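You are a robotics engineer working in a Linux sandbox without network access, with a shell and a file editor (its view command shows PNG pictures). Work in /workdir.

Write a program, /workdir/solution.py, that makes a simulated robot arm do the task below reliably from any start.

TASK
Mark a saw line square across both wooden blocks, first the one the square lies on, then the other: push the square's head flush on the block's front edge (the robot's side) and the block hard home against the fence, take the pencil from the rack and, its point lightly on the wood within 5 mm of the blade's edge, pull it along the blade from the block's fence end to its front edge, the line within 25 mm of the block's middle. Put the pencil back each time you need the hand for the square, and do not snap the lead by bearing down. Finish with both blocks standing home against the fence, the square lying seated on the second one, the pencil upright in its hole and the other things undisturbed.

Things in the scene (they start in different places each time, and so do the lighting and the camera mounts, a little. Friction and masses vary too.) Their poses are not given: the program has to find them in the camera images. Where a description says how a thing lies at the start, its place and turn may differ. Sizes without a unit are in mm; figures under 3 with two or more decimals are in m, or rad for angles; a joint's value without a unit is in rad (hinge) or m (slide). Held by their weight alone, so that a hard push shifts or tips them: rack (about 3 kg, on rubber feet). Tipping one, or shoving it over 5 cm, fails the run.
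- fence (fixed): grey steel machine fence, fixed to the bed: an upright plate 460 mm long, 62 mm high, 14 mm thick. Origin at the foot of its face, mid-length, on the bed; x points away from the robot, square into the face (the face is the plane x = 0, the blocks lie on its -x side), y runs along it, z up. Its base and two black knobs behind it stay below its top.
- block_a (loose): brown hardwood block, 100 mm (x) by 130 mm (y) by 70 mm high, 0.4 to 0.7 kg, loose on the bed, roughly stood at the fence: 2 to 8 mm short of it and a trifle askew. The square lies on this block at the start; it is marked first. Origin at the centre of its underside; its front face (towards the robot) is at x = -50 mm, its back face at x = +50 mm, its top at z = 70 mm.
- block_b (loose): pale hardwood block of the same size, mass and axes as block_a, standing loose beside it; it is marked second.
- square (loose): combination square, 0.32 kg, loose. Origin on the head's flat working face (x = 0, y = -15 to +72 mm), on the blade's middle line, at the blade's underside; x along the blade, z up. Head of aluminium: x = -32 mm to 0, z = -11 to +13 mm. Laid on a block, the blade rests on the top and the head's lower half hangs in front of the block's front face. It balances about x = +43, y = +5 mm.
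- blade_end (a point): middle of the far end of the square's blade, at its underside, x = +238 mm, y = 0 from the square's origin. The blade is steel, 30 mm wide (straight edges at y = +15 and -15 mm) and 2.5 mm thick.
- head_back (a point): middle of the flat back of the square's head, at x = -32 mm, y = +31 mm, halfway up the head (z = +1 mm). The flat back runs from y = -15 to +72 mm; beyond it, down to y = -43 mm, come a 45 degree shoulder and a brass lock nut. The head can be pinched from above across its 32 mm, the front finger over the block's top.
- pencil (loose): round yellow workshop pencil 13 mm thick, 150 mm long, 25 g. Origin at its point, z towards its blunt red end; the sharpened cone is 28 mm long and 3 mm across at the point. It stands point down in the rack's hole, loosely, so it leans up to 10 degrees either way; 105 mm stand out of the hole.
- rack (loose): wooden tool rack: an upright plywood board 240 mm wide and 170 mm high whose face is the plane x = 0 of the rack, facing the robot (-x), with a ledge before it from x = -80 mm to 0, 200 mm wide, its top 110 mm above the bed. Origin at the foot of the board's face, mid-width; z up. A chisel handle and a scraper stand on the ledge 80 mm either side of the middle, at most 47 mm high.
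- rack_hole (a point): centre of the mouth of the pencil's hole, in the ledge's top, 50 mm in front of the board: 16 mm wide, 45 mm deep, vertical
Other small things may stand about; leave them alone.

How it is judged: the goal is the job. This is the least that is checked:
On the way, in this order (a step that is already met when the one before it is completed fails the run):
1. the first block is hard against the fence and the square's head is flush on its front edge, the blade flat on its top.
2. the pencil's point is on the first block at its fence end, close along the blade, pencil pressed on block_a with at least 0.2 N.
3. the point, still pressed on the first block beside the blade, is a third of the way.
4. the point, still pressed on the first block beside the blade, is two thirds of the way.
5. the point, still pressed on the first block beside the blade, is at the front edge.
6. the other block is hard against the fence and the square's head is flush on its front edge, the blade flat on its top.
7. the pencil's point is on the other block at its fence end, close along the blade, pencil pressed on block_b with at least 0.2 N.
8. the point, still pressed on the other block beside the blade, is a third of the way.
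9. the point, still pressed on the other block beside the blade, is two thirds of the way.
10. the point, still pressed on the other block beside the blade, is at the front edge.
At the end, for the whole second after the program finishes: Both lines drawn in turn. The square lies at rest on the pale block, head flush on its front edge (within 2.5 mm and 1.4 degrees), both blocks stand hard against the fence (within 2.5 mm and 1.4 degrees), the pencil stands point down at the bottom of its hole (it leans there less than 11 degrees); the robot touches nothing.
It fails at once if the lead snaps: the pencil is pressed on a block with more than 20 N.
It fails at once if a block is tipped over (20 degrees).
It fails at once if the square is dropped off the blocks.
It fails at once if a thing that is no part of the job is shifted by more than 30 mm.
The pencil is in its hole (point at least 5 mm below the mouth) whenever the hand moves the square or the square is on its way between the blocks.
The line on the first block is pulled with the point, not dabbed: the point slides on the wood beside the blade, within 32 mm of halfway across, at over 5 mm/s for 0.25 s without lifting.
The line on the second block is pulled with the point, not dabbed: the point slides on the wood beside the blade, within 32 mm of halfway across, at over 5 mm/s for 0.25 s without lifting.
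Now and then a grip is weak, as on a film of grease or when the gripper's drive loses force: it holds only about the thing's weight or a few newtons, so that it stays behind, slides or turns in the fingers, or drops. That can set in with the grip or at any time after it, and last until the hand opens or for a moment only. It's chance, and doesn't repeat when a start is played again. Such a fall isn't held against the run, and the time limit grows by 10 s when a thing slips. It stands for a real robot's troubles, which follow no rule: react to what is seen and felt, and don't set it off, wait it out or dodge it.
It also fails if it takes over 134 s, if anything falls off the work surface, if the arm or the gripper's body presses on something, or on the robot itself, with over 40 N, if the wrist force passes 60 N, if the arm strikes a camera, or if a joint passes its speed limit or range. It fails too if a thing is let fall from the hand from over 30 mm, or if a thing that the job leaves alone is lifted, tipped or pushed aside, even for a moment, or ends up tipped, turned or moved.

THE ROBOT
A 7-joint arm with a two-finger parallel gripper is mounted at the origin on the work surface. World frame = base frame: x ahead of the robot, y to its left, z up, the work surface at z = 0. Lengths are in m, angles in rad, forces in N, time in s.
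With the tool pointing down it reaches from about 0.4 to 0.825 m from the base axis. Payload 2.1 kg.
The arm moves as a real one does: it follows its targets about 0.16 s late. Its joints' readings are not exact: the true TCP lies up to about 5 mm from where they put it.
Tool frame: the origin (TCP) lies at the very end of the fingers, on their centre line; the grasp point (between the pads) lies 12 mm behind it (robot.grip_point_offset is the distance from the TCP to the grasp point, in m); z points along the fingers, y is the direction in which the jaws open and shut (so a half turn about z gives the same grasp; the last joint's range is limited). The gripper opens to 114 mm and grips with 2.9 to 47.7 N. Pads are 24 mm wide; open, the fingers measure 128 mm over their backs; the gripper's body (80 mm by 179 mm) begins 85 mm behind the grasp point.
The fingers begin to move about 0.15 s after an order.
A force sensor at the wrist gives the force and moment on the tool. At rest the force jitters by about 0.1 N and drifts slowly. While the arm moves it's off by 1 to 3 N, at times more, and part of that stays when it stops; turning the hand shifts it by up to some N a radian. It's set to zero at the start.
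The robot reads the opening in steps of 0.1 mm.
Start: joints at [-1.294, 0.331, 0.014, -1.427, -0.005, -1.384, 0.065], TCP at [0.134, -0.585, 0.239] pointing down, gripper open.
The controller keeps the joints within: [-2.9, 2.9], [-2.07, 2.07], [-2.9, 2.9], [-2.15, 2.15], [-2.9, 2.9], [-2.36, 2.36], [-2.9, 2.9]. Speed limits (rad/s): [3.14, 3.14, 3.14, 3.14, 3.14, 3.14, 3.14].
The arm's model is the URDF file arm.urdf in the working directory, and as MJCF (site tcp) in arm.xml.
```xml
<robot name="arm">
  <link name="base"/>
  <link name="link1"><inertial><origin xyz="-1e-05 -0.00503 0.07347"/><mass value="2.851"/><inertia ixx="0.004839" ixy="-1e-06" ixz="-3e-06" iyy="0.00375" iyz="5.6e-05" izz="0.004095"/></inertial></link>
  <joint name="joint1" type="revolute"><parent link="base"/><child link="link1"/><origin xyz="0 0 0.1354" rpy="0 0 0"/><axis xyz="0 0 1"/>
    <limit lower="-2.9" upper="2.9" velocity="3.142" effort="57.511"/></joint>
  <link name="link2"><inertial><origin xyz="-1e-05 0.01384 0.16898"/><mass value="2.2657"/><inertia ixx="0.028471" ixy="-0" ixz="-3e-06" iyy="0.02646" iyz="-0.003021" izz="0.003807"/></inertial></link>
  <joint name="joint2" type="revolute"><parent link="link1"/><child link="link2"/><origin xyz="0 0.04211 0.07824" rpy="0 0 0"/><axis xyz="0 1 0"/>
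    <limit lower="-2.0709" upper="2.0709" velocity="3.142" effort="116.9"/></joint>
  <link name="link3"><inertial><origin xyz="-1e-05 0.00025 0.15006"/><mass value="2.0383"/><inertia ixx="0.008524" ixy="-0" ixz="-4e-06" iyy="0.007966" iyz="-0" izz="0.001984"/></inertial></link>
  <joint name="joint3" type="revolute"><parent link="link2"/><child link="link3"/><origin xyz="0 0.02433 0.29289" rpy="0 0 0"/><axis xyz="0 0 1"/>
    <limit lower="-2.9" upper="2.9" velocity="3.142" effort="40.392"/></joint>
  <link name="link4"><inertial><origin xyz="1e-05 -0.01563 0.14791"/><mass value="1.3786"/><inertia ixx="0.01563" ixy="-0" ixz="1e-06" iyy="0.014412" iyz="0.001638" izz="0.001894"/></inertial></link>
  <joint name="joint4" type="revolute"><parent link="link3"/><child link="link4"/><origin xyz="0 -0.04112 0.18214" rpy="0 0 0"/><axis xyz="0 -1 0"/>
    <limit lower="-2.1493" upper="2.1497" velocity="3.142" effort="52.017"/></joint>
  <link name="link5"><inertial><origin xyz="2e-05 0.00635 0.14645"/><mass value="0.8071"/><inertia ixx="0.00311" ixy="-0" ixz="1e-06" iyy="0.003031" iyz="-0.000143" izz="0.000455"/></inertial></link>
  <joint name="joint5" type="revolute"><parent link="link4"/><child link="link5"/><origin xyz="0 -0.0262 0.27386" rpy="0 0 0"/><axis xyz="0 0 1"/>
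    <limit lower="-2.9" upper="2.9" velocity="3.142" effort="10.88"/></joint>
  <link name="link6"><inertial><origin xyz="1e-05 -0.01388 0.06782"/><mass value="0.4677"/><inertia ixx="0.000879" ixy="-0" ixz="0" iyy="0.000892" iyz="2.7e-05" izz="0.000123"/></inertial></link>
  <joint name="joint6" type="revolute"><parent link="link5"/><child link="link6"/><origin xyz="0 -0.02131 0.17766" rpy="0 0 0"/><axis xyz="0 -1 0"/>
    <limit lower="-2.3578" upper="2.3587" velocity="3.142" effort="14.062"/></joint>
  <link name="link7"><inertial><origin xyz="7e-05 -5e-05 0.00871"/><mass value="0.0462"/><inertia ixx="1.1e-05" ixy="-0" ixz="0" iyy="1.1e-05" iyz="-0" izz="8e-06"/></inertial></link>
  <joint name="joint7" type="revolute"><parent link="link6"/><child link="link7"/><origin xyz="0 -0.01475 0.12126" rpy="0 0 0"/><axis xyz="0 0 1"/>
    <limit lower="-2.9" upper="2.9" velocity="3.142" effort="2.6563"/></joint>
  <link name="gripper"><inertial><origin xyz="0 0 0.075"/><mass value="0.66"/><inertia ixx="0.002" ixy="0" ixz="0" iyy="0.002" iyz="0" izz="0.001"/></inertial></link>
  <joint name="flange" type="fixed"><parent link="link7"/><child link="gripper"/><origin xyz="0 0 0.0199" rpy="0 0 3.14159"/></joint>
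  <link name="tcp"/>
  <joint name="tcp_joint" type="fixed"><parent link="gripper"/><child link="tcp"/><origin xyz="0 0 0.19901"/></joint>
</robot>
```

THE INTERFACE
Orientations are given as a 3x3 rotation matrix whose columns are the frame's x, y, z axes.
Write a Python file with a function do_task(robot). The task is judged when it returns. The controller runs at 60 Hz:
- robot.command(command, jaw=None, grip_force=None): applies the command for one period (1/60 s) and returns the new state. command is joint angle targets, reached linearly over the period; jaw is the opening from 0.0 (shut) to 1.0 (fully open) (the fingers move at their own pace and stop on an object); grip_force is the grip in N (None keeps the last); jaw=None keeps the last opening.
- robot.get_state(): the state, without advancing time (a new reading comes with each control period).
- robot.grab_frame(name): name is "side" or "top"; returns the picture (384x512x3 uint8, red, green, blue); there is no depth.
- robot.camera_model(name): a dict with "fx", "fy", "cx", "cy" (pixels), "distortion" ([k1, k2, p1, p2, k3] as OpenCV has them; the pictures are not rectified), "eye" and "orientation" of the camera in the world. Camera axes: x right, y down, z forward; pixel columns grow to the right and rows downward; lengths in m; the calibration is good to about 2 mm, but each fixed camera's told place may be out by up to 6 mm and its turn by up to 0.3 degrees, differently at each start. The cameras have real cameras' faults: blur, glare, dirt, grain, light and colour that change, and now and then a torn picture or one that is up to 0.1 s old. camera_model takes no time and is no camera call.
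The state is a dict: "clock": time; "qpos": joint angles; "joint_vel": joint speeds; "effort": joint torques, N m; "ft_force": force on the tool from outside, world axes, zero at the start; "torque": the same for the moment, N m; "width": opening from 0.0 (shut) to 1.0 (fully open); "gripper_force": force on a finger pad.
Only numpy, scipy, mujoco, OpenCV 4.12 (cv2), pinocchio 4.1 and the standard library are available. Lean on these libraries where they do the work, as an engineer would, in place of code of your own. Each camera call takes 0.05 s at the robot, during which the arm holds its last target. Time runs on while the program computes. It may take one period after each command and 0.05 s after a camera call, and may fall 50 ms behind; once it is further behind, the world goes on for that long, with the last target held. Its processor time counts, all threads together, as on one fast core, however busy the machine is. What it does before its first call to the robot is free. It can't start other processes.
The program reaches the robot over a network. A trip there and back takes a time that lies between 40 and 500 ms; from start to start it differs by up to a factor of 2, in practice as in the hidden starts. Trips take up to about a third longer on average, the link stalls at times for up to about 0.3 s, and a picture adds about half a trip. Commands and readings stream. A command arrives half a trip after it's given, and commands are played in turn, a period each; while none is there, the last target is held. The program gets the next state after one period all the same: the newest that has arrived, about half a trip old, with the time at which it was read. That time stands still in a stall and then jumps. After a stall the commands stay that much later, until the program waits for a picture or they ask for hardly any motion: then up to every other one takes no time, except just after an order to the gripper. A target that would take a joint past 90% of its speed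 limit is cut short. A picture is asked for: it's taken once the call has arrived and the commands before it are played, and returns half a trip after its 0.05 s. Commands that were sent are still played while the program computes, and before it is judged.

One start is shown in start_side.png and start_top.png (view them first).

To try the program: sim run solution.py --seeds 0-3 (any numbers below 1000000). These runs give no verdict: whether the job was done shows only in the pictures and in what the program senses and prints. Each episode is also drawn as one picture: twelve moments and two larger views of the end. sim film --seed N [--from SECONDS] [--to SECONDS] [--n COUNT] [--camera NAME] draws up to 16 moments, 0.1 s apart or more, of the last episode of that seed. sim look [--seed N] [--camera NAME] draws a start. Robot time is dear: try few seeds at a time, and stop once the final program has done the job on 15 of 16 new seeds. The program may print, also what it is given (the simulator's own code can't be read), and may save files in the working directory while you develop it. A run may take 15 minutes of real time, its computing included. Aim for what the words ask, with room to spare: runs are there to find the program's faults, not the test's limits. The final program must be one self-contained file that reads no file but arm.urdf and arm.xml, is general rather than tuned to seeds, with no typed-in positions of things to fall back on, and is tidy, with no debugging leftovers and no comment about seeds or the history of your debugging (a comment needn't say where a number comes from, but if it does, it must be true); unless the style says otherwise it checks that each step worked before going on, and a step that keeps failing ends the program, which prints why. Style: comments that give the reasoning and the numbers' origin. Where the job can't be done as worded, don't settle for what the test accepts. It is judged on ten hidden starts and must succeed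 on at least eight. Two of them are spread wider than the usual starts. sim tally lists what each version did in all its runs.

View /workdir/start_side.png

View /workdir/start_top.png

```bash
cd /workdir; ls -la; cat arm.xml; sim --help; nproc; python -V
```

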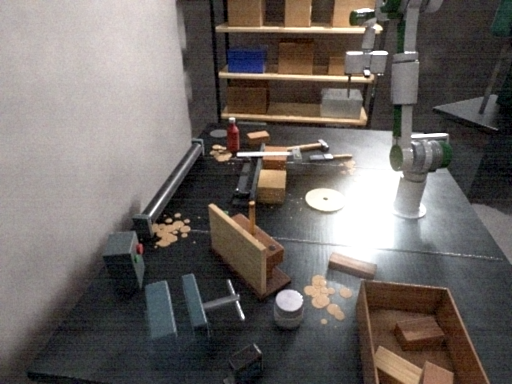

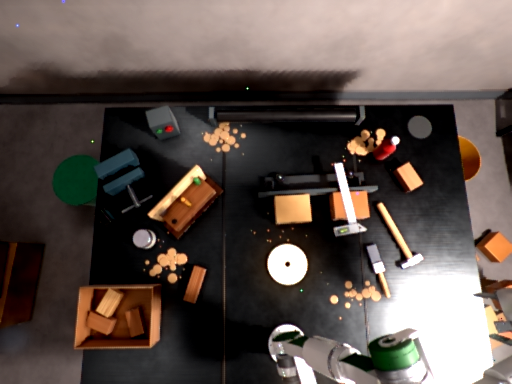

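```text
total 532
drwxr-xr-x  3 agent agent   4096 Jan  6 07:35 .
drwxr-xr-x 23 root  root    4096 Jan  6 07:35 ..
-rw-r--r--  1 agent agent   3466 Jan  1  1970 arm.urdf
-rw-r--r--  1 agent agent   2408 Jan  1  1970 arm.xml
drwxr-xr-x  2 agent agent   4096 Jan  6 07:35 pics
-rw-r--r--  1 agent agent 314299 Jan  1  1970 start_side.png
-rw-r--r--  1 agent agent 208856 Jan  1  1970 start_top.png
<mujoco model="arm">
  <compiler angle="radian" eulerseq="XYZ"/>
  <worldbody>
    <body name="link1" pos="0 0 0.1354" euler="0 0 0">
      <joint name="joint1" axis="0 0 1" range="-2.9 2.9" armature="0.282"/>
      <inertial pos="-1e-05 -0.00503 0.07347" mass="2.851" fullinertia="0.004839 0.00375 0.004095 -1e-06 -3e-06 5.6e-05"/>
      <body name="link2" pos="0 0.04211 0.07824" euler="0 0 0">
        <joint name="joint2" axis="0 1 0" range="-2.0709 2.0709" armature="0.573"/>
        <inertial pos="-1e-05 0.01384 0.16898" mass="2.2657" fullinertia="0.028471 0.02646 0.003807 -0 -3e-06 -0.003021"/>
        <body name="link3" pos="0 0.02433 0.29289" euler="0 0 0">
          <joint name="joint3" axis="0 0 1" range="-2.9 2.9" armature="0.123"/>
          <inertial pos="-1e-05 0.00025 0.15006" mass="2.0383" fullinertia="0.008524 0.007966 0.001984 -0 -4e-06 -0"/>
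          <body name="link4" pos="0 -0.04112 0.18214" euler="0 0 0">
            <joint name="joint4" axis="0 -1 0" range="-2.1493 2.1497" armature="0.134"/>
            <inertial pos="1e-05 -0.01563 0.14791" mass="1.3786" fullinertia="0.01563 0.014412 0.001894 -0 1e-06 0.001638"/>
            <body name="link5" pos="0 -0.0262 0.27386" euler="0 0 0">
              <joint name="joint5" axis="0 0 1" range="-2.9 2.9" armature="0.0207"/>
              <inertial pos="2e-05 0.00635 0.14645" mass="0.8071" fullinertia="0.00311 0.003031 0.000455 -0 1e-06 -0.000143"/>
              <body name="link6" pos="0 -0.02131 0.17766" euler="0 0 0">
                <joint name="joint6" axis="0 -1 0" range="-2.3578 2.3587" armature="0.0204"/>
                <inertial pos="1e-05 -0.01388 0.06782" mass="0.4677" fullinertia="0.000879 0.000892 0.000123 -0 0 2.7e-05"/>
                <body name="link7" pos="0 -0.01475 0.12126" euler="0 0 0">
                  <joint name="joint7" axis="0 0 1" range="-2.9 2.9" armature="0.00213"/>
                  <inertial pos="7e-05 -5e-05 0.00871" mass="0.0462" fullinertia="1.1e-05 1.1e-05 8e-06 -0 0 -0"/>
                  <body name="gripper" pos="0 0 0.0199" euler="0 0 3.14159">
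                    <inertial pos="0 0 0.075" mass="0.66" diaginertia="0.002 0.002 0.001"/>
                    <site name="tcp" pos="0 0 0.19901"/>
                  </body>
                </body>
              </body>
            </body>
          </body>
        </body>
      </body>
    </body>
  </worldbody>
</mujoco>usage: sim [-h] {run,look,film,tally} ...

positional arguments:
  {run,look,film,tally}

options:
  -h, --help            show this help message and exit
4
Python 3.13.15
```

```bash
cd /workdir; sim run --help; sim look --help; sim film --help; sim tally; ls pics; python -c "
import cv2
for n in ['side','top']:
    im=cv2.imread(f'start_{n}.png'); print(im.shape)
im=cv2.imread('start_top.png')[140:290,130:400]; a=cv2.resize(im,None,fx=5,fy=5,interpolation=cv2.INTER_CUBIC)
cv2.imwrite('z_top.png',a)
im=cv2.imread('start_side.png')[120:310,180:380]; a=cv2.resize(im,None,fx=5,fy=5,interpolation=cv2.INTER_CUBIC)
cv2.imwrite('z_side.png',a)
"; pip list 2>/dev/null
```

View /workdir/z_top.png

View /workdir/z_side.png

```text
usage: sim run [-h] [--seeds SEEDS] [--film] program

positional arguments:
  program

options:
  -h, --help     show this help message and exit
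  --seeds SEEDS
  --film
usage: sim look [-h] [--seed SEED] [--camera CAMERA]

options:
  -h, --help       show this help message and exit
  --seed SEED
  --camera CAMERA
usage: sim film [-h] [--seed SEED] [--from START] [--to STOP] [--n N]
                [--camera CAMERA]

options:
  -h, --help       show this help message and exit
  --seed SEED
  --from START
  --to STOP
  --n N
  --camera CAMERA
no runs yet
(384, 512, 3)
(384, 512, 3)
```

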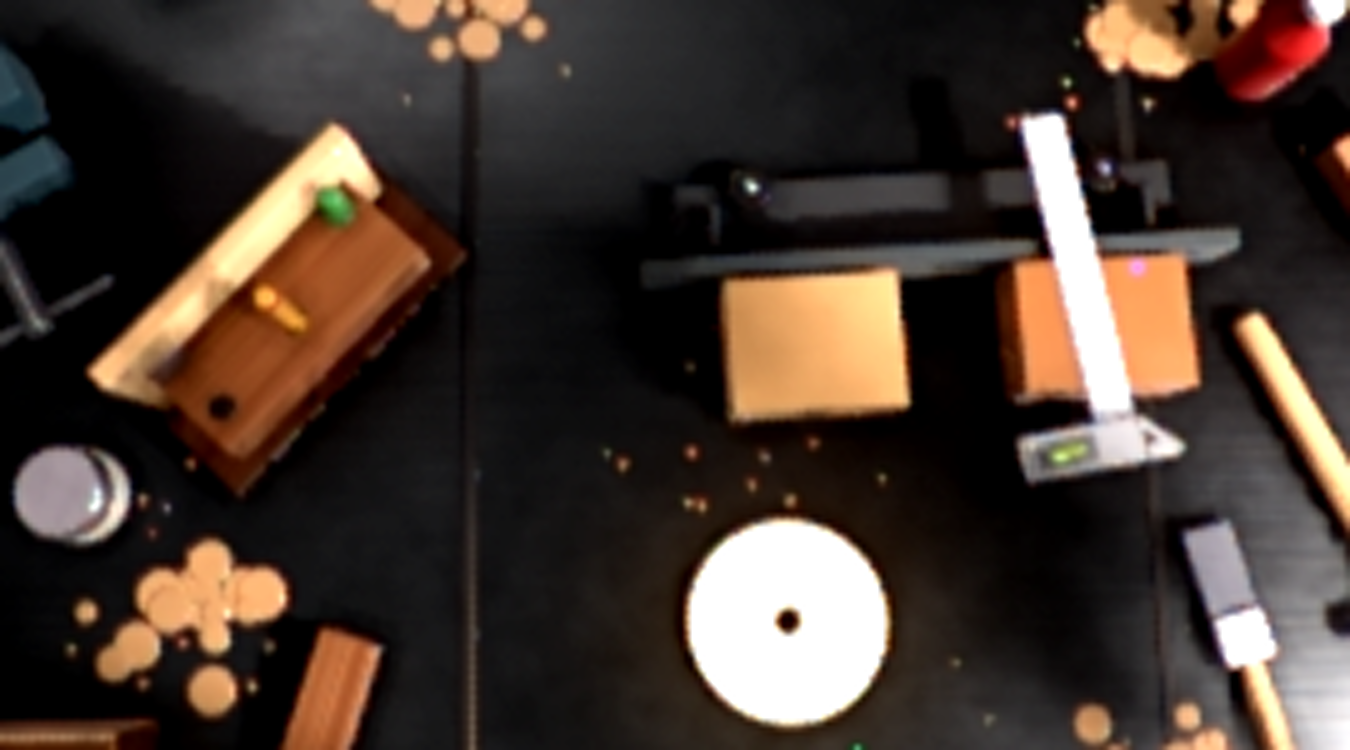

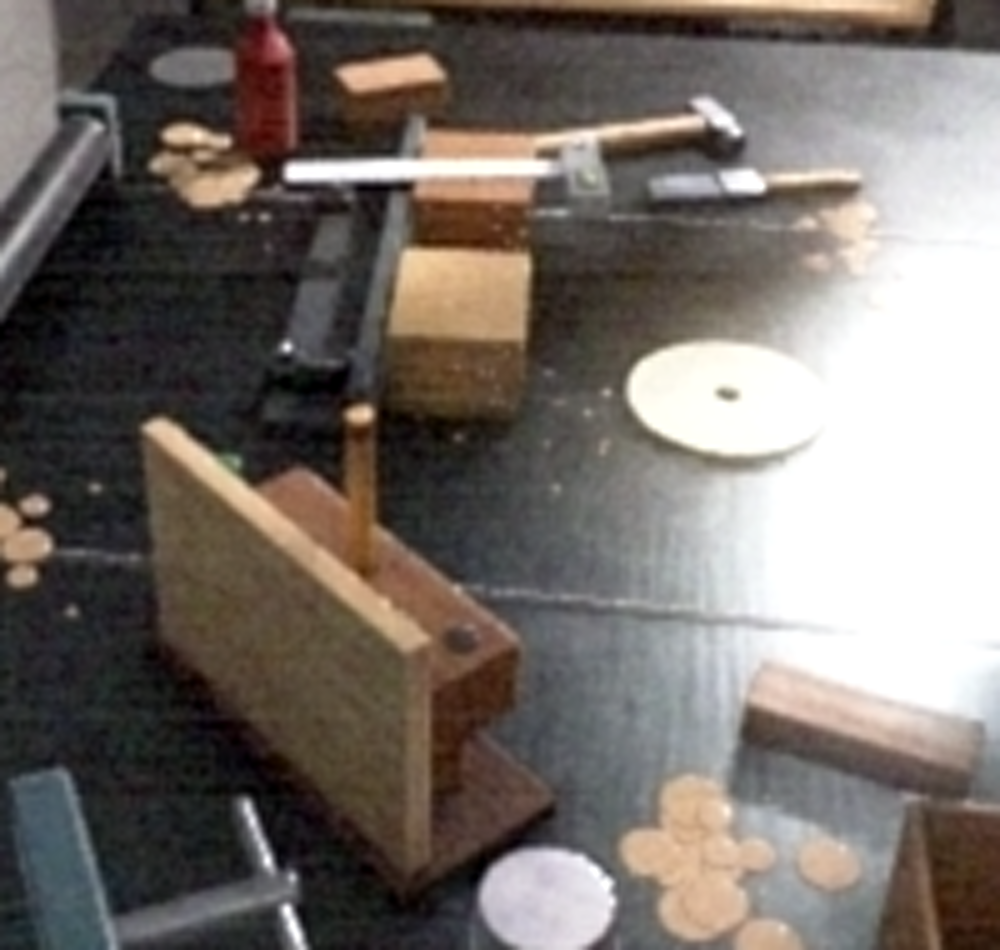

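```bash
cd /workdir; time sim look --seed 1; sim look --seed 1 --camera top; ls -la pics .
```

```text
picture: /workdir/pics/look_1.png
picture: /workdir/pics/look_2.png
.:
total 2248
drwxr-xr-x  3 agent agent   4096 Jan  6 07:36 .
drwxr-xr-x 23 root  root    4096 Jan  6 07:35 ..
-rw-r--r--  1 agent agent   3466 Jan  1  1970 arm.urdf
-rw-r--r--  1 agent agent   2408 Jan  1  1970 arm.xml
drwxr-xr-x  2 agent agent   4096 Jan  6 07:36 pics
-rw-r--r--  1 agent agent 314299 Jan  1  1970 start_side.png
-rw-r--r--  1 agent agent 208856 Jan  1  1970 start_top.png
-rw-r--r--  1 agent agent 877139 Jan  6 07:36 z_side.png
-rw-r--r--  1 agent agent 874208 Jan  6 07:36 z_top.png

pics:
total 436
drwxr-xr-x 2 agent agent   4096 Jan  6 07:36 .
drwxr-xr-x 3 agent agent   4096 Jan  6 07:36 ..
-rw-r--r-- 1 agent agent 225214 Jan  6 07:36 look_1.png
-rw-r--r-- 1 agent agent 212029 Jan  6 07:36 look_2.png

real	0m5.336s
user	0m0.046s
sys	0m0.004s
```

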